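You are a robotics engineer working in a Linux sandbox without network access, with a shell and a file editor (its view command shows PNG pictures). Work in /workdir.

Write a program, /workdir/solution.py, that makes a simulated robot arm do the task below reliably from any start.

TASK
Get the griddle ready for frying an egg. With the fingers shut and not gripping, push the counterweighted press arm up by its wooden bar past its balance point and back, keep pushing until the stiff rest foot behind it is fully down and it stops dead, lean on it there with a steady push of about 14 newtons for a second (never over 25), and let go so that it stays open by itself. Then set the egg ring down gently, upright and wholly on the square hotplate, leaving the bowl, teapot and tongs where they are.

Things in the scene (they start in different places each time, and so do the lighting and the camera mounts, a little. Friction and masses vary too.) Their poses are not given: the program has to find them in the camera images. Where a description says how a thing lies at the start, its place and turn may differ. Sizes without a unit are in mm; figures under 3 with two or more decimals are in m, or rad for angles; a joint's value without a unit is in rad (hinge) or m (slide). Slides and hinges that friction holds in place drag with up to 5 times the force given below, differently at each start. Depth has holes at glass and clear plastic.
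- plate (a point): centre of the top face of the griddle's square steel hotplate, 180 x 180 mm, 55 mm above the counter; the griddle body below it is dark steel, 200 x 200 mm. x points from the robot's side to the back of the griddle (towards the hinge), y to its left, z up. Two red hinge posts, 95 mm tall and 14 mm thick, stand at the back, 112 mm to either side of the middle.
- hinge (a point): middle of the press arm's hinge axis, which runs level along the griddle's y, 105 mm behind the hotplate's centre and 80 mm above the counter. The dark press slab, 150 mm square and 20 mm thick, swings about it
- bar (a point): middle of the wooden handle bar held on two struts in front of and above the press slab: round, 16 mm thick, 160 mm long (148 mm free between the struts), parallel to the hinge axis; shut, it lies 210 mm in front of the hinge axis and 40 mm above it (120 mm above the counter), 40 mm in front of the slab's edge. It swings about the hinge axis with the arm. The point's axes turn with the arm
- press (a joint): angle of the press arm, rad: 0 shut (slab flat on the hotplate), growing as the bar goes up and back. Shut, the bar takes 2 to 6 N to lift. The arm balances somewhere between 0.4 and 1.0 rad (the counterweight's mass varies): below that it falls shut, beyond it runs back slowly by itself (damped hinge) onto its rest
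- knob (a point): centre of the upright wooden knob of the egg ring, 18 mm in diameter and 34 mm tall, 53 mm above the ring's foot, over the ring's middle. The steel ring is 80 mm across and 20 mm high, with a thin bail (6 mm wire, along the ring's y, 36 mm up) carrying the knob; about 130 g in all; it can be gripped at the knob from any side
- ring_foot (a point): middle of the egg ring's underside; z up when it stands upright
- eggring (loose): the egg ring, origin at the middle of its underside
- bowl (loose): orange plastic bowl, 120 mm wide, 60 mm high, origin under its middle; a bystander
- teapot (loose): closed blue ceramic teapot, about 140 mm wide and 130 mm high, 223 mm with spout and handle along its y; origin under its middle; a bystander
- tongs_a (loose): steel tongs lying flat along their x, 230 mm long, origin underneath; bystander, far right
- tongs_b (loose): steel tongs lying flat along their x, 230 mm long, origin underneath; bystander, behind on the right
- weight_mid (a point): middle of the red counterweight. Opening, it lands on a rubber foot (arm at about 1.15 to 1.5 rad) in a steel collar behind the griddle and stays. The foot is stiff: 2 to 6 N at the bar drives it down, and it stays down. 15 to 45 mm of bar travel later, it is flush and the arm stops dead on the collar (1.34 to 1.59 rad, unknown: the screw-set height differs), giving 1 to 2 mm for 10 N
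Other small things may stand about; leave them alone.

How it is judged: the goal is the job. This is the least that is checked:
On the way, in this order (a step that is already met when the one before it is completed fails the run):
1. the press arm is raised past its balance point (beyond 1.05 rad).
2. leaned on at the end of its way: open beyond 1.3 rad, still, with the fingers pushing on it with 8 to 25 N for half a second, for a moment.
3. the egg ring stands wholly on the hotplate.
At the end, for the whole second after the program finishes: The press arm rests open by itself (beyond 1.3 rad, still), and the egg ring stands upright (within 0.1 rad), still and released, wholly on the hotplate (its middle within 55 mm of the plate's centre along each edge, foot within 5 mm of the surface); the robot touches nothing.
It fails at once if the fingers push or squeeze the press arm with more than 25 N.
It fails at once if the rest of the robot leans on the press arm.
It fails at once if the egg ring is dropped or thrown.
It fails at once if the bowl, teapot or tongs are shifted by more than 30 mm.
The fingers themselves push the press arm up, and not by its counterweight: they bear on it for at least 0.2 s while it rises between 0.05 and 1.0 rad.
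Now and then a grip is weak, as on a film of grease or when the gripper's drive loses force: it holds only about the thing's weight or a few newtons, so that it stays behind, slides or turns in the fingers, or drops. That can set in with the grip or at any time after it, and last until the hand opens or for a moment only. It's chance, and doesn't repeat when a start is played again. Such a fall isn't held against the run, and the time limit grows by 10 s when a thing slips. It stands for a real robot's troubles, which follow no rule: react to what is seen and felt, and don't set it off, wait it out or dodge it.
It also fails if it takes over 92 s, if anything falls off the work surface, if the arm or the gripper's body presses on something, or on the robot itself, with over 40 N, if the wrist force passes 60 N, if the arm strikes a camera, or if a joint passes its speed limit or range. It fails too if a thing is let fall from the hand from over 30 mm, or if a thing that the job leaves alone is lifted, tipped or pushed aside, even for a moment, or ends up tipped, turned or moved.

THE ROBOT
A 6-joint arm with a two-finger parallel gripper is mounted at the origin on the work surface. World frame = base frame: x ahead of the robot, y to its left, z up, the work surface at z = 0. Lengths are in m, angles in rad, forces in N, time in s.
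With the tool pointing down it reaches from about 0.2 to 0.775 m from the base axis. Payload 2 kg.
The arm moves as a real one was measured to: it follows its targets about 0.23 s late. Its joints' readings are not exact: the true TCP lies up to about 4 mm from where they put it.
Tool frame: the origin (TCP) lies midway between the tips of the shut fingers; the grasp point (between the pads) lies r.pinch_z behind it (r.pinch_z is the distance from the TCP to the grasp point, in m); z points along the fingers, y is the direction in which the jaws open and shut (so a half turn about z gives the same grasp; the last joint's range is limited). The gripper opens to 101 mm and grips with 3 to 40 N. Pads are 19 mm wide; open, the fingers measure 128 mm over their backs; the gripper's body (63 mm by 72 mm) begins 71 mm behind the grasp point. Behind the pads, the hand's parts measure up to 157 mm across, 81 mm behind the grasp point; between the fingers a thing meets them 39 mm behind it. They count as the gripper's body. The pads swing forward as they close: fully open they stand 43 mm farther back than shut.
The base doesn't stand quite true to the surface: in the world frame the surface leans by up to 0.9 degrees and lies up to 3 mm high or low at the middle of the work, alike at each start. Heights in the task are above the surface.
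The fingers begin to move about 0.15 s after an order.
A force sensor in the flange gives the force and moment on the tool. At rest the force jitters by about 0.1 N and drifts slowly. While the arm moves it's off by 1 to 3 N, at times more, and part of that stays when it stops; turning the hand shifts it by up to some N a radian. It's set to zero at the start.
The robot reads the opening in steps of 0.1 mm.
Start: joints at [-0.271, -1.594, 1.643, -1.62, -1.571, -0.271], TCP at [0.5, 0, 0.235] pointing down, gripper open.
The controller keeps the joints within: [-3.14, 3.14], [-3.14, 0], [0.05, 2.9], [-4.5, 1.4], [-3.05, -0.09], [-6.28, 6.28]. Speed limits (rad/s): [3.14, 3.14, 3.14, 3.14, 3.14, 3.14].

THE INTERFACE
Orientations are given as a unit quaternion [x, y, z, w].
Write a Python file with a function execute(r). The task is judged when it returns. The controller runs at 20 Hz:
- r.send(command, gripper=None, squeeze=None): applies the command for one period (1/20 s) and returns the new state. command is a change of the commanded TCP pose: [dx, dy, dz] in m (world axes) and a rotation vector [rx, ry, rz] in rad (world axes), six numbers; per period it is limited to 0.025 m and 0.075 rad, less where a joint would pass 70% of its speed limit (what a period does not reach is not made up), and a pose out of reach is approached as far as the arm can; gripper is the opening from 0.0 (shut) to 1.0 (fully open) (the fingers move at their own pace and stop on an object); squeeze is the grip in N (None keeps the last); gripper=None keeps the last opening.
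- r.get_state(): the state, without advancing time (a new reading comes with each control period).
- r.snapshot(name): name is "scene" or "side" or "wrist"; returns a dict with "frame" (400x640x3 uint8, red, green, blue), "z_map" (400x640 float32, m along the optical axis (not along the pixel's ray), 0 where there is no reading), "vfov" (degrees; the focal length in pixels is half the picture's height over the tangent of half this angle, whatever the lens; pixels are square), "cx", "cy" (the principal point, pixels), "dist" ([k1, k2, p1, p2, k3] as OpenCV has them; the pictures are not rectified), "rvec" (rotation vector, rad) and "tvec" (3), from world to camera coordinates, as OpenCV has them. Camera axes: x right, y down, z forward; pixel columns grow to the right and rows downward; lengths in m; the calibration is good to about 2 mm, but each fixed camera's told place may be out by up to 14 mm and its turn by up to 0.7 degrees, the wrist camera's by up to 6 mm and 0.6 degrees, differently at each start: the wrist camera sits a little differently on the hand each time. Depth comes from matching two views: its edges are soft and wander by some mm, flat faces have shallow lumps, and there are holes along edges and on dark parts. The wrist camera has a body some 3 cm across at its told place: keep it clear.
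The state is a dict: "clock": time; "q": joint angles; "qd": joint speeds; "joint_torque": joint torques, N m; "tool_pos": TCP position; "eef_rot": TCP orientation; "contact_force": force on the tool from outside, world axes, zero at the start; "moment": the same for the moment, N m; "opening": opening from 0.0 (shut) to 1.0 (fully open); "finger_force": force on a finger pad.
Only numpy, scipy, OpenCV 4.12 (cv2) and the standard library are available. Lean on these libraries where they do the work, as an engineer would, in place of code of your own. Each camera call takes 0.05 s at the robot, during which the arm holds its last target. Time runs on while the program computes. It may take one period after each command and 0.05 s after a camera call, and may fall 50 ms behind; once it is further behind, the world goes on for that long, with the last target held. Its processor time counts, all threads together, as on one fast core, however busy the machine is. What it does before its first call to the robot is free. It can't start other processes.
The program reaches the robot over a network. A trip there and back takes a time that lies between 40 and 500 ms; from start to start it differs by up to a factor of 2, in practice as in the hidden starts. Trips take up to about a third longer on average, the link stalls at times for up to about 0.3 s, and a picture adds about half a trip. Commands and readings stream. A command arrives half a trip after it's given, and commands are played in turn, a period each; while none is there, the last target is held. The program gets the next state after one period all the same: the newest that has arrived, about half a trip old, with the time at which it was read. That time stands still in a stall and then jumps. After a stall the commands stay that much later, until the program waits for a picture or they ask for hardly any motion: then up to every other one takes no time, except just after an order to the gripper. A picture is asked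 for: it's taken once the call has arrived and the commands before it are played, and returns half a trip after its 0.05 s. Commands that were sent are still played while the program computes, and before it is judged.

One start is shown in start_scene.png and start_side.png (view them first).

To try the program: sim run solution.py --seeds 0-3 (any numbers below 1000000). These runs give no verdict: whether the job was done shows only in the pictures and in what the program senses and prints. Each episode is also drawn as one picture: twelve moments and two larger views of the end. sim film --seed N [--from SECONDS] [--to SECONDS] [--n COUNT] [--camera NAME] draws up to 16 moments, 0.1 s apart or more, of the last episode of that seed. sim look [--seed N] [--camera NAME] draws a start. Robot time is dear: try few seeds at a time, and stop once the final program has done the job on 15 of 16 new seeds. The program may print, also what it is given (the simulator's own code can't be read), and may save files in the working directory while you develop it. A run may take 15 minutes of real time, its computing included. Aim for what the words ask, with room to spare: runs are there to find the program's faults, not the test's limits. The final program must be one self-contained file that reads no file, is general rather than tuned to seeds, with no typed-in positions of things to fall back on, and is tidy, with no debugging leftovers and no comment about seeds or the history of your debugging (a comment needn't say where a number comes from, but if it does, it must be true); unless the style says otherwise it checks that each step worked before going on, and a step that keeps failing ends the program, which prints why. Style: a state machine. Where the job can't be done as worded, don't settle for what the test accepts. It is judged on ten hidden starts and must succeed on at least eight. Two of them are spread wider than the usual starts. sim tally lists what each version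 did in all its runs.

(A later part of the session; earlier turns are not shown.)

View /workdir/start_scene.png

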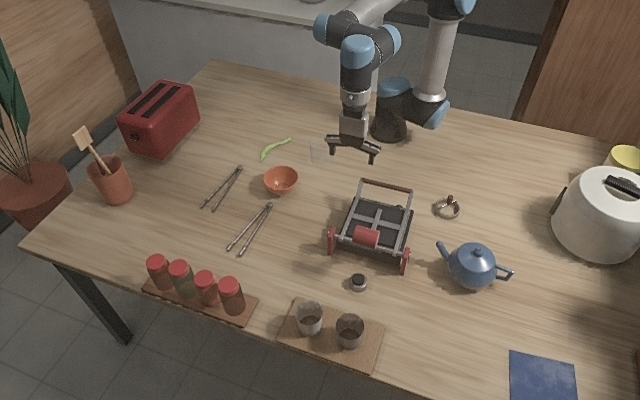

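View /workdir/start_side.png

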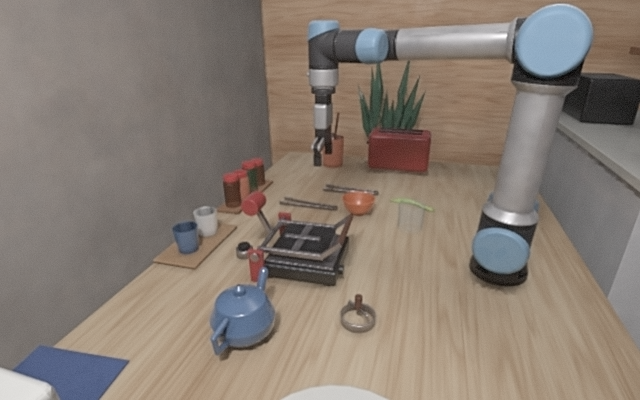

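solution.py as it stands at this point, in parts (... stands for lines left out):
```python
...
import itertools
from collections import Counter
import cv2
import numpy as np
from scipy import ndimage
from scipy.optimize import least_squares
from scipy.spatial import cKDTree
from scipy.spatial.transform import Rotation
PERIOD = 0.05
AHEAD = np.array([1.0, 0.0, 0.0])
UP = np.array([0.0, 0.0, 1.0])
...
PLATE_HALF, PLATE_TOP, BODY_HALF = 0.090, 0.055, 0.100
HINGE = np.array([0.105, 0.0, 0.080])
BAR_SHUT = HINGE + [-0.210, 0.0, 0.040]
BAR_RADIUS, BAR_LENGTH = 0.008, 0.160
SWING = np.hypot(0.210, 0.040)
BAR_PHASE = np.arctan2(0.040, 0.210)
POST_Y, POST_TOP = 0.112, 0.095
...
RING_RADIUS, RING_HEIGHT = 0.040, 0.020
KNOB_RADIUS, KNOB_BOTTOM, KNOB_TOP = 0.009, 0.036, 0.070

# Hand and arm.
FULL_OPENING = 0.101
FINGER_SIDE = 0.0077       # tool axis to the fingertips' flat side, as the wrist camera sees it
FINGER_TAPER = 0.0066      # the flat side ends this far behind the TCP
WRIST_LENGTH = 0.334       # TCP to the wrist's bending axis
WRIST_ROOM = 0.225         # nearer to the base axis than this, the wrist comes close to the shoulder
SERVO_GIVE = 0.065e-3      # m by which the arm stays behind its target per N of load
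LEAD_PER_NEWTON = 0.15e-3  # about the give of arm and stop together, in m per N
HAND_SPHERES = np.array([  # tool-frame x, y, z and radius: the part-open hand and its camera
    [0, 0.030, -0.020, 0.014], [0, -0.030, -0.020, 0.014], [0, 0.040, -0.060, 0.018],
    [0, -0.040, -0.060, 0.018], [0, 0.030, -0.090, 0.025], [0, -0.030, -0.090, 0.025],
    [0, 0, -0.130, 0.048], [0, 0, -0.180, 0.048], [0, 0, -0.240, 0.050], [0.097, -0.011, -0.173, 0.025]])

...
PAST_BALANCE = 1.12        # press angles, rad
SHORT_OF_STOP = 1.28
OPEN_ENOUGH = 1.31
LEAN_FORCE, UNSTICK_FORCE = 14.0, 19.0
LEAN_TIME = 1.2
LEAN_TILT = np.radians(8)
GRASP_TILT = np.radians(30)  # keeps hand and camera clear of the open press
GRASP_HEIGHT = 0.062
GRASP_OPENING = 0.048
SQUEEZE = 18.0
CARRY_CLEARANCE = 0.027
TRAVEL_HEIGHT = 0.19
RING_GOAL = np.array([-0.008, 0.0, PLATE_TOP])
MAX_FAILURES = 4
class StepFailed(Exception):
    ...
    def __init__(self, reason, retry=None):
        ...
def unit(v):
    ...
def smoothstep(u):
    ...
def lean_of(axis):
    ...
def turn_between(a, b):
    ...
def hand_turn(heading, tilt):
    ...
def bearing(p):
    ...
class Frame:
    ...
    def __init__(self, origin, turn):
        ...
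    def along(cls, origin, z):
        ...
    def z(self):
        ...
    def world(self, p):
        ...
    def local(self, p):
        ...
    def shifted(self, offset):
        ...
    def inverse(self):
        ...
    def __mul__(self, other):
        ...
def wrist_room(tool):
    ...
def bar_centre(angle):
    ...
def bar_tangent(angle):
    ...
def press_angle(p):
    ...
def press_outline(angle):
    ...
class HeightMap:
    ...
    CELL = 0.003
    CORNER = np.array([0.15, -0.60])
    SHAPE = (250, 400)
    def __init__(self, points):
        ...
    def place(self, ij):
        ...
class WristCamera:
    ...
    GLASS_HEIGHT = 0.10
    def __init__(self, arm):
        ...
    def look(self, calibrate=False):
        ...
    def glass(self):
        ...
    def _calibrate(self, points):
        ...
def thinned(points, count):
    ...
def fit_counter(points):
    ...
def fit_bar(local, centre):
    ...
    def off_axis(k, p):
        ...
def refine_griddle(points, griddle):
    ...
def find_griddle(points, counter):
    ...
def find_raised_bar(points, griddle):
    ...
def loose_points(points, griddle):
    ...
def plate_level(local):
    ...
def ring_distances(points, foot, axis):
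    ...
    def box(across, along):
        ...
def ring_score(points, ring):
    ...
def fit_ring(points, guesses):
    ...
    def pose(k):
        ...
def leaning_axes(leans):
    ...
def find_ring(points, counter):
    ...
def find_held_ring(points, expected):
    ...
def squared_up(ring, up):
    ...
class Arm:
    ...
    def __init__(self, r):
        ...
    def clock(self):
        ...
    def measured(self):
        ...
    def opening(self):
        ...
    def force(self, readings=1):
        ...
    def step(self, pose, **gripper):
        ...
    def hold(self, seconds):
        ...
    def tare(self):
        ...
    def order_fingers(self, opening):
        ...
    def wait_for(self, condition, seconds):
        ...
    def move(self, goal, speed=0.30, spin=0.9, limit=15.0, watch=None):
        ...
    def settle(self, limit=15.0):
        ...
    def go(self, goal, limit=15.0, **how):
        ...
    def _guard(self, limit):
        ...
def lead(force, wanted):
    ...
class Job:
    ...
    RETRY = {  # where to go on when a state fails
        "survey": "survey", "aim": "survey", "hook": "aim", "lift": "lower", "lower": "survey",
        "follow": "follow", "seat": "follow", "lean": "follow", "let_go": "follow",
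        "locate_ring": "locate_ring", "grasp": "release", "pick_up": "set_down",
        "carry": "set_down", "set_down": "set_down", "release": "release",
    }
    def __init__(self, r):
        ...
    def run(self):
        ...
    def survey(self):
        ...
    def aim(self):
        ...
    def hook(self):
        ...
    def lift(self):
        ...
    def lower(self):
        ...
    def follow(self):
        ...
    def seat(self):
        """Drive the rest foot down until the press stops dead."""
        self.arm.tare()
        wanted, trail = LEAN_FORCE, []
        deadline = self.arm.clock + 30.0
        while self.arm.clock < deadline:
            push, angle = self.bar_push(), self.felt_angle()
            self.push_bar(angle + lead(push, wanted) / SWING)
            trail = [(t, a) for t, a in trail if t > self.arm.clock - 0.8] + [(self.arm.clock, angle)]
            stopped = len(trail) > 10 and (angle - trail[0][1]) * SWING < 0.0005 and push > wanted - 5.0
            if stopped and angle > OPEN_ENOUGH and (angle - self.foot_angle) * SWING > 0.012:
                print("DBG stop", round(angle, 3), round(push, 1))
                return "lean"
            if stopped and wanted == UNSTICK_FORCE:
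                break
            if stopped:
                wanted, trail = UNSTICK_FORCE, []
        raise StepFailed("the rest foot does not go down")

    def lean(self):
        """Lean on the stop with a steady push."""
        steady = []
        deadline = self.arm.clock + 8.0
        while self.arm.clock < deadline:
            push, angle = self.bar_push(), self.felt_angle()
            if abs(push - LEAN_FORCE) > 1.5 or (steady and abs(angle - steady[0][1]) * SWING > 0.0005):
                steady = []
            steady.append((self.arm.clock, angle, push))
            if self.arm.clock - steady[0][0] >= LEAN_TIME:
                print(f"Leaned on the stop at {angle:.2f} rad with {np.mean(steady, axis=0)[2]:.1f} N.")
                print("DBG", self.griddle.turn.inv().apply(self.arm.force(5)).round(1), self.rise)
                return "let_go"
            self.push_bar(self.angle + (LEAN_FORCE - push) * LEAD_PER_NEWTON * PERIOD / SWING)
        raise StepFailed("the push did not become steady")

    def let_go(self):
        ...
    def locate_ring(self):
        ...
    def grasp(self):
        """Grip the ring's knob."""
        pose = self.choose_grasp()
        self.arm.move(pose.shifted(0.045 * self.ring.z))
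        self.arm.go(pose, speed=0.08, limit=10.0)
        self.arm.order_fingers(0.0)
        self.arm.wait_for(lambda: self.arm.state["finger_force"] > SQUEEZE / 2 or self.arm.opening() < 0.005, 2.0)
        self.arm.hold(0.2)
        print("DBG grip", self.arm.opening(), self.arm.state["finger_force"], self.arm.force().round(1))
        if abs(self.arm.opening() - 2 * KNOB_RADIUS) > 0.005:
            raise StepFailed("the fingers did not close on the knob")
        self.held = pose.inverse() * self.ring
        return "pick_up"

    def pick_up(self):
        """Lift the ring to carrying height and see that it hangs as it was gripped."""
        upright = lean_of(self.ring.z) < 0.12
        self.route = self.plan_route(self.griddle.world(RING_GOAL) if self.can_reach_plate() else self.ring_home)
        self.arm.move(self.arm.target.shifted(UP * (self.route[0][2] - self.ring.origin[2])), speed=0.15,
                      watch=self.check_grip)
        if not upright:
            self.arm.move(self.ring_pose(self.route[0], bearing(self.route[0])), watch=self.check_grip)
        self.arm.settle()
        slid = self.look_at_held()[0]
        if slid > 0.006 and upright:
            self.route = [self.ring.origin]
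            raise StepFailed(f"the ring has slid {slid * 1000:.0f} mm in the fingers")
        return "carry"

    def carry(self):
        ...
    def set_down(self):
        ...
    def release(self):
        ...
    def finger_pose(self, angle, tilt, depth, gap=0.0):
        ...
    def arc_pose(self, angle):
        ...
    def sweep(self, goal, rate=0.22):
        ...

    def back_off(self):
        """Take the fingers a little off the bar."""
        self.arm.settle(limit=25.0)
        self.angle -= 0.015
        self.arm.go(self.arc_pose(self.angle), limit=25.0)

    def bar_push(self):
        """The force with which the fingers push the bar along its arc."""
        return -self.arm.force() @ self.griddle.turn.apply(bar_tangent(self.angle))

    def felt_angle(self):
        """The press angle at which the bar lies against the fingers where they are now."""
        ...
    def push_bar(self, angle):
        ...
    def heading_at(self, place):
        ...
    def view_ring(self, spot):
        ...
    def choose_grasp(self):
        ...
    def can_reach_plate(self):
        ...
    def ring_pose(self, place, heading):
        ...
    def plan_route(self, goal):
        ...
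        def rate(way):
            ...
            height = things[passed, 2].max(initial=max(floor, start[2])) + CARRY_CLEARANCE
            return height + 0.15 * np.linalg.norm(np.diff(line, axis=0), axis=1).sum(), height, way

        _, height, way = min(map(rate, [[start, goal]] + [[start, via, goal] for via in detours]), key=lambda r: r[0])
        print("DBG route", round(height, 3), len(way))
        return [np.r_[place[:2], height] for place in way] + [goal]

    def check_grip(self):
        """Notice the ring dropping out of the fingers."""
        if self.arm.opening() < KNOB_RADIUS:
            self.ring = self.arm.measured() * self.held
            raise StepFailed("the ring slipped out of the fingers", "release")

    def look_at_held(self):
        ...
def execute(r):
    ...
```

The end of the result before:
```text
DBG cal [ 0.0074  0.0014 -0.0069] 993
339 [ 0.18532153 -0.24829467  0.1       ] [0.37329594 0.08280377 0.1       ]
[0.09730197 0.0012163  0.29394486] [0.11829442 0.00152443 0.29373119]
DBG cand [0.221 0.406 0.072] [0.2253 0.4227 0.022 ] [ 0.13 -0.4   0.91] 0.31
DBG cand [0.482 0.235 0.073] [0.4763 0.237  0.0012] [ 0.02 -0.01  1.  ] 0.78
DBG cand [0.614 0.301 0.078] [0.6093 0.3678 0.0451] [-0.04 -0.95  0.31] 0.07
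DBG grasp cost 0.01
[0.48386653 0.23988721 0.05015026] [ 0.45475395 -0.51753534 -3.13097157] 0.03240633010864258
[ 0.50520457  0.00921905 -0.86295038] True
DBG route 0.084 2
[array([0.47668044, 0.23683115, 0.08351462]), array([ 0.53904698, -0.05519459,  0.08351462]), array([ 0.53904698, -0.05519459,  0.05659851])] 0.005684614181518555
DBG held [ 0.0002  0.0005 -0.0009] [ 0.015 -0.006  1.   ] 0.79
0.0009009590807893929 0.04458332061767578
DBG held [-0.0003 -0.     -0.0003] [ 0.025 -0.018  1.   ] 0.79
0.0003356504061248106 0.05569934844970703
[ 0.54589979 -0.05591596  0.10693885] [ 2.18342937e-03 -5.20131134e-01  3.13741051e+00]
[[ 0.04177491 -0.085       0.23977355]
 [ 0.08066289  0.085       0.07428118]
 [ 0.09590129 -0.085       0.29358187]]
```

```bash
cd /workdir; cat solution.py rec.py > dev.py; sim run dev.py --seeds 1-4 | grep -v "DBG cand"
```

```text
seed 1: ran (50.95 s, 0.68 s of it while the program computed)
  peaks (forces smoothed over 0.04 s; joint_speed as a share of its limit): {'wrist_N': 14.17, 'joint_speed': 0.25}
  printed:
    DBG 0.0 survey
    DBG cal [ 0.0081 -0.0046 -0.0069] 1144
    DBG griddle [0.582 0.044 0.001] [0.184 0.01  0.001]
    DBG 1.72 aim
    DBG tilt 42.0
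    DBG 4.0 hook
    DBG 7.2 lift
    DBG 13.0 follow
    DBG seen 1.273 1.105 -0.0002
    DBG seen 1.274 1.258 -0.0004
    DBG 15.83 seat
    DBG stop 1.398 11.7
    DBG 23.03 lean
    Leaned on the stop at 1.40 rad with 13.2 N.
    DBG [-13.6   1.    0.7] 0.0003647631871382123
    DBG 25.03 let_go
    DBG open 1.396 [ 1.1 -0.1  0.4]
    DBG 27.12 locate_ring
    DBG 30.07 grasp
    DBG grasp cost 0.01
    DBG grip 0.017433521825396824 8.379851281642914 [ 0.1 -0.7  0.7]
    DBG 33.02 pick_up
    DBG route 0.082 2
    33.7 s, pick_up: the ring slipped out of the fingers
    DBG 33.67 release
    DBG 34.82 locate_ring
    DBG 36.31 grasp
    DBG grasp cost 0.01
    DBG grip 0.01688443452380952 17.3442542552948 [0.3 0.2 2. ]
    DBG 39.27 pick_up
    DBG route 0.082 2
    DBG held [ 0.001  -0.0011 -0.0011] [0.005 0.004 1.   ] 0.79
    DBG 40.92 carry
    DBG 43.48 set_down
    DBG held [ 0.0001 -0.0005 -0.    ] [0.006 0.001 1.   ] 0.79
    DBG touch 3.5 -0.0001
    DBG 47.01 release
    DBG 48.01 locate_ring
    The ring stands -9, 0 mm from the hotplate's middle.
    Done after 49.5 s.
    saved data/r225203446.pkl
seed 2: ran (50.47 s, 0.79 s of it while the program computed)
  peaks (forces smoothed over 0.04 s; joint_speed as a share of its limit): {'wrist_N': 14.17, 'joint_speed': 0.25}
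  printed:
    DBG 0.0 survey
    DBG cal [ 0.0055  0.001  -0.0048] 1250
    DBG griddle [ 0.554 -0.123  0.001] [-0.187  0.006 -0.008]
    DBG 1.65 aim
    DBG tilt 42.0
    DBG 4.1 hook
    DBG 7.3 lift
    DBG 13.1 follow
    DBG seen 1.359 1.105 -0.0005
    DBG seen 1.358 1.344 -0.0009
    DBG 16.36 seat
    DBG stop 1.535 12.8
    DBG 27.81 lean
    Leaned on the stop at 1.54 rad with 13.3 N.
    DBG [-13.3   2.    2.7] -0.0004783316525316754
    DBG 29.06 let_go
    DBG open 1.535 [ 0.1 -0.5 -0.1]
    DBG 31.25 locate_ring
    DBG 34.78 grasp
    DBG grasp cost 0.01
    DBG grip 0.01688443452380952 17.50297486782074 [0.1 0.2 1.5]
    DBG 37.81 pick_up
    DBG route 0.083 2
    DBG held [ 0.0004  0.0006 -0.0006] [0.005 0.003 1.   ] 0.79
    DBG 39.39 carry
    DBG 42.74 set_down
    DBG held [-0.0002  0.0003  0.0001] [0.004 0.007 1.   ] 0.75
    DBG touch 3.6 0.0002
    DBG 46.45 release
    DBG 47.45 locate_ring
    The ring stands -9, -1 mm from the hotplate's middle.
    Done after 48.9 s.
    saved data/r225187437.pkl
seed 3: ran (45.31 s, 0.66 s of it while the program computed)
  peaks (forces smoothed over 0.04 s; joint_speed as a share of its limit): {'wrist_N': 14.17, 'joint_speed': 0.27}
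  printed:
    DBG 0.0 survey
    DBG cal [ 0.0107 -0.0003 -0.0069] 1110
    DBG griddle [ 0.555  0.025 -0.   ] [0.023 0.01  0.002]
    DBG 1.72 aim
    DBG tilt 42.0
    DBG 4.05 hook
    DBG 7.3 lift
    DBG 13.1 follow
    DBG seen 1.313 1.105 0.0001
    DBG seen 1.314 1.298 -0.0001
    DBG 16.27 seat
    DBG stop 1.472 12.4
    DBG 25.47 lean
    Leaned on the stop at 1.47 rad with 13.2 N.
    DBG [-13.5   1.5   1.8] 0.0005302832592087506
    DBG 27.02 let_go
    DBG open 1.47 [ 1.1 -0.4  0.1]
    DBG 29.2 locate_ring
    DBG 31.53 grasp
    DBG grasp cost 0.01
    DBG grip 0.01688443452380952 17.412120401859283 [-0.2  0.5  1.3]
    DBG 34.48 pick_up
    DBG route 0.083 2
    DBG held [ 0.     -0.0001 -0.0005] [ 0.016 -0.001  1.   ] 0.79
    DBG 36.12 carry
    DBG 37.77 set_down
    DBG held [-0.0003  0.0002  0.    ] [ 0.012 -0.008  1.   ] 0.79
    DBG touch 3.8 0.0003
    DBG 41.31 release
    DBG 42.31 locate_ring
    The ring stands -9, 0 mm from the hotplate's middle.
    Done after 43.8 s.
    saved data/r225181118.pkl
seed 4: ran (46.85 s, 0.57 s of it while the program computed)
  peaks (forces smoothed over 0.04 s; joint_speed as a share of its limit): {'wrist_N': 13.03, 'joint_speed': 0.29}
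  printed:
    DBG 0.0 survey
    DBG cal [ 0.0104 -0.0003 -0.001 ] 1431
    DBG griddle [0.593 0.002 0.   ] [-0.174  0.01  -0.003]
    DBG 1.7 aim
    DBG tilt 42.0
    DBG 4.21 hook
    DBG 7.46 lift
    DBG 13.26 follow
    DBG seen 1.245 1.105 -0.0001
    DBG seen 1.278 1.265 -0.0002
    DBG 17.59 seat
    DBG stop 1.402 12.2
    DBG 25.69 lean
    Leaned on the stop at 1.40 rad with 13.3 N.
    DBG [-13.7  -1.1   0.8] 0.00028739520532526663
    DBG 27.24 let_go
    DBG open 1.402 [-0.  -0.3 -0.1]
    DBG 29.31 locate_ring
    DBG 32.12 grasp
    DBG grasp cost 0.01
    DBG grip 0.01688443452380952 17.39949882030487 [-0.1  0.1  1.2]
    DBG 35.08 pick_up
    DBG route 0.082 2
    DBG held [ 0.0009 -0.0007 -0.0008] [ 0.006 -0.004  1.   ] 0.75
    DBG 36.73 carry
    DBG 39.13 set_down
    DBG held [-0.0001  0.0001  0.0001] [ 0.012 -0.003  1.   ] 0.79
    DBG touch 2.9 0.0001
    DBG 42.92 release
    DBG 43.92 locate_ring
    The ring stands -9, 1 mm from the hotplate's middle.
    Done after 45.4 s.
    saved data/r225184912.pkl
seed 1 drawn, picture: /workdir/pics/film_9_1.png
seed 2 drawn, picture: /workdir/pics/film_9_2.png
seed 3 drawn, picture: /workdir/pics/film_9_3.png
seed 4 drawn, picture: /workdir/pics/film_9_4.png
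4 run
```

```bash
cd /workdir; cat > plot.py <<'E'
import sys,pickle,numpy as np,cv2
rows=[]
for f in sys.argv[1:]:
    log,_=pickle.load(open(f,'rb')); im=np.full((260,1500,3),255,np.uint8)
    t=np.array([l[2]['clock'] for l in log]); F=np.array([l[2]['contact_force'] for l in log])
    for y in (0,5,10,14,20,25): cv2.line(im,(0,240-9*y),(1500,240-9*y),(200,200,200)); cv2.putText(im,str(y),(0,240-9*y),0,.4,(0,0,0))
    for x in range(0,75,5): cv2.putText(im,str(x),(x*20,256),0,.4,(0,0,0))
    for v,c in ((np.linalg.norm(F,axis=1),(0,0,255)),([l[2]['finger_force'] for l in log],(0,160,0)),([l[2]['opening']*25 for l in log],(255,0,0))):
        cv2.polylines(im,[np.c_[t*20,240-9*np.array(v)].astype(np.int32)],False,c)
    rows.append(im)
cv2.imwrite('pics/p.png',np.vstack(rows))
E
python3 plot.py data/r2252* data/r2251*; python3 - <<'E'
import pickle
log,_=pickle.load(open('/workdir/data/r225203446.pkl','rb'))
for c,k,s in log:
    if 32.5<s['clock']<34: print(round(s['clock'],2),k,round(s['opening']*101,1),round(s['finger_force'],1),s['contact_force'].round(1),s['tool_pos'][2].round(4))
E
```

View /workdir/pics/p.png

View /workdir/pics/film_9_1.png

```text
32.52 {} 48.0 0.0 [-3.5  0.4  1.2] 0.0517
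32.57 {} 43.9 0.0 [-3.2  0.2  1.2] 0.0517
32.62 {} 37.6 0.0 [-3.5  0.3  0.9] 0.0517
32.67 {} 31.3 0.0 [-3.3  0.2  1.3] 0.0517
32.72 {} 25.0 0.0 [-3.4  0.5  1.2] 0.0517
32.77 {} 18.5 0.1 [-3.6  0.5  1.2] 0.0517
32.82 {} 16.9 17.3 [-3.1  0.9  2.8] 0.0518
32.87 {} 16.9 17.3 [-3.   0.7  2.4] 0.0518
32.92 {} 16.9 17.3 [-3.3  0.4  2.6] 0.0518
32.97 {} 17.3 10.3 [-3.7  0.4  1.3] 0.0518
33.02 {} 17.4 8.4 [-3.  -0.1  1.7] 0.0517
33.07 {} 17.4 7.9 [-3.   0.4  1.6] 0.0517
33.12 {} 17.4 7.8 [-3.1  0.3  1.5] 0.0517
33.17 {} 17.4 7.8 [-3.1  0.1  1.5] 0.0518
33.22 {} 17.4 7.7 [-3.3  0.4  0.5] 0.0518
33.27 {} 17.4 7.6 [-2.6  0.1  0.3] 0.0523
33.32 {} 17.4 7.3 [-3.1 -0.1  0. ] 0.0533
33.37 {} 17.4 6.9 [-3.5  0.4 -0.5] 0.0551
33.42 {} 17.4 6.9 [-3.6  0.7 -1. ] 0.0576
33.47 {} 17.3 6.8 [-2.6  1.  -0.4] 0.0608
33.52 {} 17.2 6.8 [-3.9  0.4 -0.3] 0.0648
33.57 {} 16.9 6.8 [-4.3  1.7 -0.7] 0.0693
33.62 {} 13.5 0.4 [-3.2  0.9  0.8] 0.0743
33.67 {} 3.2 0.0 [-3.   1.5  0.7] 0.0798
33.72 {'gripper': 0.4752475247524752, 'squeeze': 18.0} 0.1 0.0 [-3.1  1.   1.1] 0.0854
33.77 {} 0.0 0.0 [-2.1  0.4 -0.5] 0.0913
33.82 {} -0.0 0.0 [-2.3  0.6  0.7] 0.0969
33.87 {} -0.0 0.0 [-3.1  0.6  1.1] 0.1017
33.92 {} 4.0 0.0 [-3.9 -0.1  1.7] 0.1052
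33.97 {} 10.3 0.0 [-2.8 -0.3  0.6] 0.1076
```

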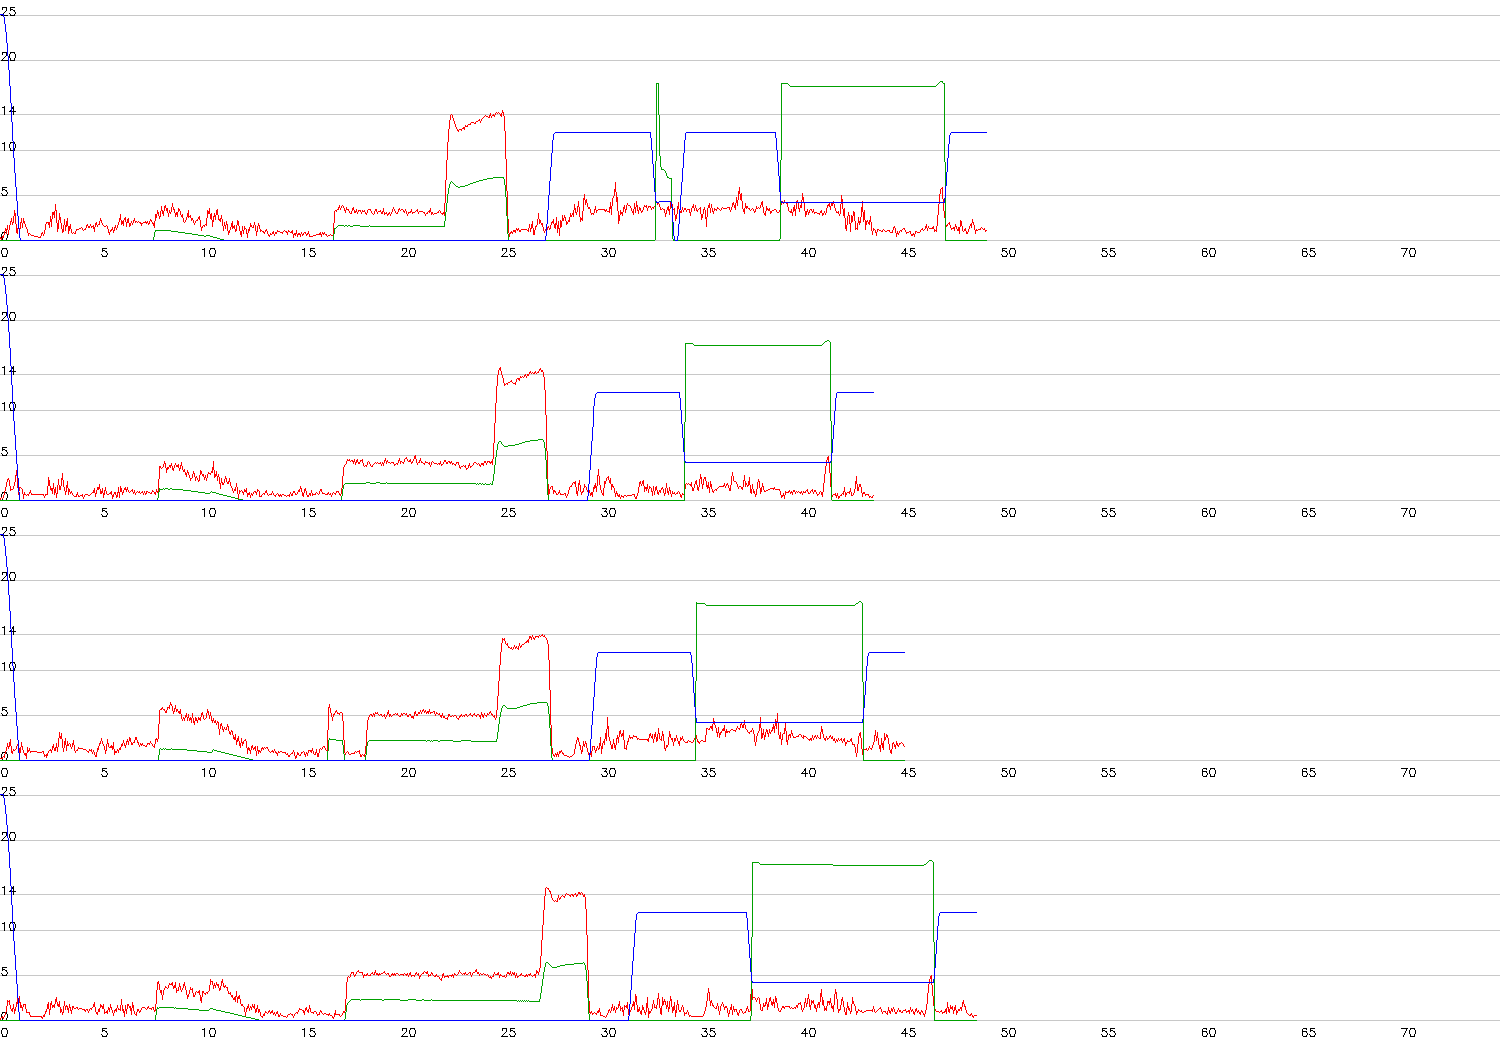

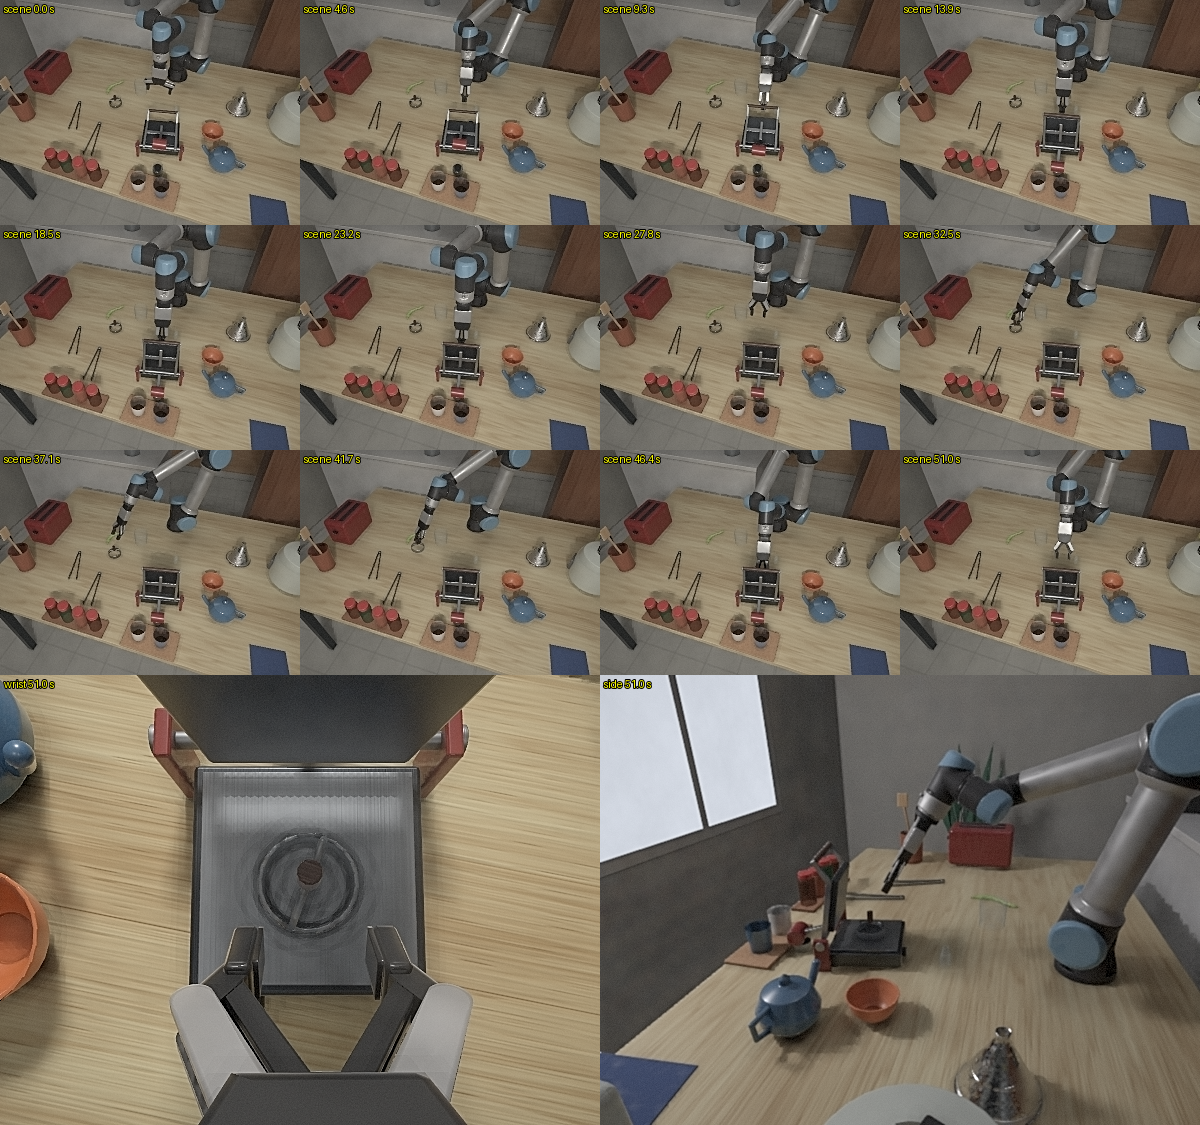

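```bash
cd /workdir; python3 - <<'E'
s=open('/workdir/solution.py').read()
def rep(a,b):
    global s
    assert s.count(a)==1,a
    s=s.replace(a,b)
rep("SERVO_GIVE = 0.065e-3","SERVO_GIVE = 0.075e-3")
rep('''            push, angle = self.bar_push(), self.felt_angle()
            if abs(push - LEAN_FORCE) > 1.5 or''','''            push, angle = self.bar_push(3), self.felt_angle()
            if abs(push - LEAN_FORCE) > 1.0 or''')
rep("def bar_push(self):","def bar_push(self, readings=1):")
rep("return -self.arm.force() @ self.griddle","return -self.arm.force(readings) @ self.griddle")
rep('''        self.held = pose.inverse() * self.ring
''','''        if self.grip_is_weak():
            raise StepFailed("the grip is weak")
        self.held = pose.inverse() * self.ring
''')
rep('''        if slid > 0.006 and upright:
            self.route = [self.ring.origin]
            raise StepFailed(f"the ring has slid {slid * 1000:.0f} mm in the fingers")''','''        if upright and (slid > 0.006 or self.grip_is_weak()):
            self.route = [self.ring.origin]
            raise StepFailed(f"the grip is not firm; the ring has slid {slid * 1000:.0f} mm")''')
rep('''    def check_grip(self):''','''    def grip_is_weak(self):
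        return self.arm.state["finger_force"] < 0.6 * SQUEEZE

    def check_grip(self):''')
open('/workdir/solution.py','w').write(s)
E
cat > inj.py <<'E'

_cg = Job.check_grip
def _inj(self):
    if not getattr(self,'dropped',False):
        y=self.griddle.local((self.arm.target*self.held).origin)
        if abs(y[1])<0.108 and y[2]>.07:
            self.dropped=True; self.arm.hold(.7); print('INJECT',y)
            self.arm.step(self.arm.target,gripper=.24); self.arm.hold(.6); self.arm.step(self.arm.target,gripper=0); self.arm.hold(.6)
    _cg(self)
Job.check_grip=_inj
E
cat solution.py inj.py rec.py > dev.py; sim run dev.py --seeds 5-7
```

```text
seed 5: ran (67.85 s, 1.32 s of it while the program computed)
  peaks (forces smoothed over 0.04 s; joint_speed as a share of its limit): {'wrist_N': 14.16, 'joint_speed': 0.28}
  printed:
    DBG 0.0 survey
    DBG cal [ 0.0138  0.0012 -0.0026] 1281
    DBG cand [0.206 0.431 0.133] [0.208  0.4361 0.0589] [ 0.08 -0.17  0.98] 0.51
    DBG cand [0.431 0.242 0.073] [0.4344 0.2442 0.0018] [-0.02  0.05  1.  ] 0.99
    DBG griddle [0.591 0.041 0.001] [-0.093  0.007 -0.003]
    DBG 1.65 aim
    DBG tilt 42.0
    DBG 3.98 hook
    DBG 7.17 lift
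    DBG 12.97 follow
    DBG seen 1.31 1.105 -0.0008
    DBG seen 1.311 1.295 -0.0011
    DBG 15.93 seat
    DBG stop 1.485 13.1
    DBG 26.48 lean
    Leaned on the stop at 1.49 rad with 13.4 N.
    DBG [-13.6   0.8   2. ] -0.0007752737889633285
    DBG 27.73 let_go
    DBG open 1.486 [ 0.3 -0.1  0.1]
    DBG 29.9 locate_ring
    DBG cand [0.434 0.245 0.074] [0.4306 0.2465 0.0014] [0.02 0.01 1.  ] 1.0
    DBG 32.22 grasp
    DBG grasp cost 0.01
    DBG grip 0.01688443452380952 17.32787936925888 [-0.2  0.4  1.8]
    DBG 35.22 pick_up
    DBG route 0.083 2
    DBG held [ 0.0003  0.0006 -0.0014] [ 0.009 -0.003  1.   ] 0.79
    DBG 36.88 carry
    INJECT [-0.10180946  0.10186693  0.08092848]
    39.8 s, carry: the ring slipped out of the fingers
    DBG 39.77 release
    DBG 40.87 locate_ring
    DBG cand [0.623 0.248 0.085] [0.6205 0.3172 0.0519] [ 0.19 -0.94  0.27] 0.19
    DBG cand [0.635 0.239 0.106] [0.6436 0.2808 0.0495] [-0.21 -0.68  0.7 ] -0.3
    DBG cand [0.464 0.221 0.075] [0.5016 0.2439 0.0188] [-0.6  -0.36  0.72] 0.05
    DBG cand [0.629 0.347 0.128] [0.6268 0.3447 0.0805] [-0.11 -0.05  0.99] 0.64
    DBG cand [0.632 0.245 0.105] [0.6368 0.2935 0.0549] [-0.07 -0.8   0.6 ] -0.26
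    DBG cand [0.851 0.116 0.057] [ 0.8426  0.1191 -0.0103] [-0.   -0.02  1.  ] 0.13
    DBG cand [0.629 0.347 0.127] [0.6313 0.3453 0.0809] [-0.04 -0.06  1.  ] 0.62
    DBG cand [0.632 0.248 0.105] [0.6456 0.2994 0.0622] [-0.2  -0.86  0.48] -0.26
    DBG cand [0.866 0.161 0.071] [ 8.752e-01  1.410e-01 -7.000e-04] [-0.17  0.2   0.96] 0.05
    DBG 47.88 grasp
    DBG grasp cost 0.01
    DBG grip -0.0 0.0 [-0.2 -0.2  0.8]
    50.6 s, grasp: the fingers did not close on the knob
    DBG 50.56 release
    DBG 51.66 locate_ring
    DBG cand [0.629 0.245 0.105] [0.6444 0.2996 0.0628] [-0.18 -0.86  0.48] -0.3
    DBG cand [0.635 0.353 0.128] [0.6315 0.3479 0.081 ] [-0.08 -0.03  1.  ] 0.62
    DBG cand [0.866 0.164 0.077] [0.8777 0.1378 0.0034] [-0.21  0.28  0.94] 0.11
    DBG 52.98 grasp
    DBG grasp cost 0.01
    DBG grip -0.0 0.0 [-0.2 -0.1  0.6]
    55.8 s, grasp: the fingers did not close on the knob
    DBG 55.84 release
    DBG 56.99 locate_ring
    DBG cand [0.635 0.245 0.105] [0.6394 0.3003 0.0638] [-0.1  -0.88  0.46] -0.19
    DBG cand [0.638 0.344 0.128] [0.6285 0.3473 0.0805] [-0.11 -0.02  0.99] 0.63
    DBG cand [0.869 0.161 0.068] [ 0.865   0.1501 -0.0111] [ 0.01 -0.01  1.  ] 0.39
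    DBG 58.4 grasp
    DBG grasp cost 0.12
    DBG grip -0.0 0.0 [-0.8  0.   0.4]
    61.2 s, grasp: the fingers did not close on the knob
    DBG 61.22 release
    DBG 62.37 locate_ring
    DBG cand [0.632 0.245 0.105] [0.6395 0.2947 0.0579] [-0.1  -0.81  0.58] -0.32
    DBG cand [0.635 0.344 0.127] [0.6308 0.3485 0.0807] [-0.06 -0.01  1.  ] 0.62
    DBG 63.82 grasp
    DBG grasp cost 0.01
    DBG grip -0.0 0.0 [-0.2 -0.2  0.4]
    66.5 s, grasp: the fingers did not close on the knob
    Giving up: 'grasp' keeps failing.
    saved data/r225318047.pkl
seed 6: ran (82.94 s, 1.35 s of it while the program computed)
  peaks (forces smoothed over 0.04 s; joint_speed as a share of its limit): {'wrist_N': 14.21, 'joint_speed': 0.27}
  printed:
    DBG 0.0 survey
    DBG cal [ 0.0107  0.0013 -0.0088] 1025
    DBG cand [0.201 0.43  0.13 ] [0.2037 0.4341 0.0567] [ 0.04 -0.14  0.99] 0.47
    DBG cand [0.41  0.325 0.074] [0.4089 0.3265 0.0029] [0.01 0.05 1.  ] 0.87
    DBG cand [0.623 0.289 0.083] [0.6181 0.3608 0.0592] [ 0.28 -0.95 -0.14] 0.33
    DBG griddle [0.529 0.073 0.001] [-0.057  0.011 -0.   ]
    DBG 1.65 aim
    DBG tilt 42.0
    DBG 3.98 hook
    DBG 7.22 lift
    DBG 13.03 follow
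    DBG seen 1.29 1.105 0.0001
    DBG seen 1.29 1.275 -0.0001
    DBG 16.04 seat
    DBG stop 1.433 12.8
    DBG 24.89 lean
    Leaned on the stop at 1.43 rad with 13.4 N.
    DBG [-13.5   0.2   1.1] 0.0006590575837539743
    DBG 26.74 let_go
    DBG open 1.43 [0.5 0.  0.2]
    DBG 28.83 locate_ring
    DBG cand [0.213 0.433 0.137] [0.2042 0.4378 0.0625] [ 0.09 -0.07  0.99] 0.51
    DBG cand [0.407 0.328 0.074] [0.4081 0.3274 0.0017] [0.03 0.01 1.  ] 1.0
    DBG cand [0.627 0.28  0.101] [0.6381 0.3335 0.0452] [-0.1  -0.78  0.61] -0.17
    DBG 31.35 grasp
    DBG grasp cost 0.01
    DBG grip 0.01688443452380952 17.270873486995697 [ 0.1 -0.1  1.9]
    DBG 34.27 pick_up
    DBG route 0.084 2
    DBG held [ 0.0003  0.0004 -0.0009] [ 0.015 -0.006  1.   ] 0.75
    DBG 35.88 carry
    INJECT [-0.05940699  0.09853502  0.08100532]
    39.0 s, carry: the ring slipped out of the fingers
    DBG 38.98 release
    DBG 40.08 locate_ring
    DBG cand [0.624 0.286 0.099] [0.6236 0.3594 0.0588] [ 0.16 -0.96  0.21] 0.29
    DBG cand [0.222 0.436 0.107] [0.2216 0.4387 0.0372] [ 0.18 -0.06  0.98] 0.34
    DBG cand [0.636 0.283 0.106] [0.6368 0.3401 0.0561] [-0.06 -0.87  0.5 ] -0.09
    49.4 s, locate_ring: the ring is not seen standing anywhere
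    DBG 49.44 locate_ring
    DBG cand [0.627 0.289 0.098] [0.6243 0.3585 0.059 ] [ 0.16 -0.97  0.17] 0.27
    DBG cand [0.222 0.436 0.106] [0.2216 0.4393 0.0376] [ 0.18 -0.07  0.98] 0.34
    DBG cand [0.633 0.283 0.105] [0.6373 0.3393 0.0566] [-0.05 -0.86  0.51] -0.11
    60.1 s, locate_ring: the ring is not seen standing anywhere
    DBG 60.09 locate_ring
    DBG cand [0.624 0.286 0.099] [0.6234 0.3593 0.0598] [ 0.23 -0.97  0.09] 0.23
    DBG cand [0.609 0.343 0.099] [0.5513 0.3312 0.0697] [1.   0.08 0.06] -0.41
    DBG cand [0.222 0.436 0.107] [0.222  0.4387 0.0366] [ 0.17 -0.04  0.98] 0.32
    DBG cand [0.633 0.283 0.105] [0.6377 0.3403 0.0564] [-0.07 -0.87  0.49] -0.07
    70.9 s, locate_ring: the ring is not seen standing anywhere
    DBG 70.92 locate_ring
    DBG cand [0.624 0.286 0.099] [0.6241 0.3587 0.0591] [ 0.16 -0.97  0.19] 0.27
    DBG cand [0.222 0.436 0.107] [0.222  0.4384 0.0361] [ 0.17 -0.03  0.98] 0.33
    DBG cand [0.636 0.286 0.105] [0.6356 0.3323 0.054 ] [-0.02 -0.8   0.6 ] -0.32
    81.5 s, locate_ring: the ring is not seen standing anywhere
    Giving up: 'locate_ring' keeps failing.
    saved data/r225334104.pkl
seed 7: ran (74.24 s, 1.5 s of it while the program computed)
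  peaks (forces smoothed over 0.04 s; joint_speed as a share of its limit): {'wrist_N': 14.48, 'joint_speed': 0.4}
  printed:
    DBG 0.0 survey
    DBG cal [ 0.0102 -0.002  -0.0073] 1077
    DBG cand [ 0.431 -0.271  0.075] [ 0.4302 -0.2741  0.0036] [ 0.02 -0.05  1.  ] 0.96
    DBG griddle [ 0.511  0.171 -0.   ] [-0.103  0.013 -0.006]
    DBG 1.65 aim
    DBG tilt 42.0
    DBG 4.17 hook
    DBG 7.37 lift
    DBG 13.17 follow
    DBG seen 1.473 1.105 0.0007
    DBG seen 1.473 1.458 0.0007
    DBG 17.14 seat
    DBG stop 1.57 13.8
    DBG 22.99 lean
    Leaned on the stop at 1.57 rad with 13.4 N.
    DBG [-13.2  -2.    3. ] 0.0012123034890575777
    DBG 24.24 let_go
    DBG open 1.566 [0.4 0.1 0.4]
    DBG 26.45 locate_ring
    DBG cand [ 0.425 -0.274  0.073] [ 0.4291 -0.2757  0.002 ] [ 0.02 -0.    1.  ] 1.0
    DBG 29.73 grasp
    DBG grasp cost 0.01
    DBG grip 0.01688443452380952 17.327228486537933 [-0.  -0.2  1.8]
    DBG 32.61 pick_up
    DBG route 0.082 2
    DBG held [ 0.001  -0.0007 -0.001 ] [0.012 0.002 1.   ] 0.79
    DBG 34.17 carry
    INJECT [-0.0132824  -0.1021547   0.08093687]
    38.3 s, carry: the ring slipped out of the fingers
    DBG 38.33 release
    DBG 39.43 locate_ring
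    DBG cand [0.603 0.389 0.075] [0.6396 0.336  0.0367] [-0.58  0.76  0.31] -0.46
    DBG cand [0.66  0.41  0.127] [0.6452 0.4102 0.0787] [-0.07  0.02  1.  ] 0.72
    DBG cand [0.69  0.317 0.105] [0.6719 0.3694 0.0606] [ 0.25 -0.85  0.47] 0.18
    DBG cand [0.654 0.41  0.127] [0.6558 0.4087 0.0807] [-0.12 -0.01  0.99] 0.62
    DBG cand [0.687 0.314 0.104] [0.6662 0.3717 0.0601] [ 0.31 -0.85  0.43] 0.13
    DBG 47.87 grasp
    DBG grasp cost 0.13
    DBG grip -0.0 0.0 [-0.  -0.1  0.5]
    50.5 s, grasp: the fingers did not close on the knob
    DBG 50.52 release
    DBG 51.62 locate_ring
    DBG cand [0.657 0.41  0.127] [0.6571 0.4158 0.0842] [-0.11 -0.13  0.99] 0.5
    DBG cand [0.687 0.314 0.104] [0.6728 0.3757 0.0593] [ 0.19 -0.9   0.4 ] 0.08
    DBG cand [0.317 0.41  0.062] [0.2701 0.3503 0.0451] [0.52 0.84 0.12] -0.06
    DBG cand [0.657 0.416 0.128] [0.6456 0.4104 0.0788] [-0.1  -0.02  1.  ] 0.77
    DBG cand [0.69  0.311 0.105] [0.6787 0.3693 0.0612] [ 0.15 -0.87  0.48] 0.01
    DBG cand [0.66  0.419 0.127] [0.6543 0.4091 0.0794] [-0.08 -0.06  1.  ] 0.62
    DBG cand [0.69  0.314 0.104] [0.6837 0.369  0.0601] [ 0.08 -0.86  0.5 ] -0.07
    DBG 59.98 grasp
    DBG grasp cost 0.01
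    DBG grip -0.0 0.0 [ 0.5 -0.   0. ]
    62.6 s, grasp: the fingers did not close on the knob
    DBG 62.62 release
    DBG 63.72 locate_ring
    DBG cand [0.666 0.41  0.127] [0.6533 0.4102 0.0793] [-0.1  -0.03  0.99] 0.62
    DBG cand [0.69  0.311 0.104] [0.6729 0.3756 0.0601] [ 0.23 -0.88  0.41] 0.08
    DBG 65.08 grasp
    DBG grasp cost 0.11
    DBG grip -0.0 0.0 [-0.4 -0.3  0.5]
    67.7 s, grasp: the fingers did not close on the knob
    DBG 67.73 release
    DBG 68.83 locate_ring
    DBG cand [0.657 0.413 0.127] [0.6559 0.4112 0.0805] [-0.05 -0.06  1.  ] 0.61
    DBG cand [0.69  0.314 0.104] [0.6725 0.3749 0.0599] [ 0.24 -0.87  0.42] 0.11
    DBG 70.2 grasp
    DBG grasp cost 0.01
    DBG grip -0.0 0.0 [-0.7 -0.4  0.5]
    72.9 s, grasp: the fingers did not close on the knob
    Giving up: 'grasp' keeps failing.
    saved data/r225323992.pkl
seed 5 drawn, picture: /workdir/pics/film_12_5.png
seed 6 drawn, picture: /workdir/pics/film_12_6.png
seed 7 drawn, picture: /workdir/pics/film_12_7.png
3 run
```

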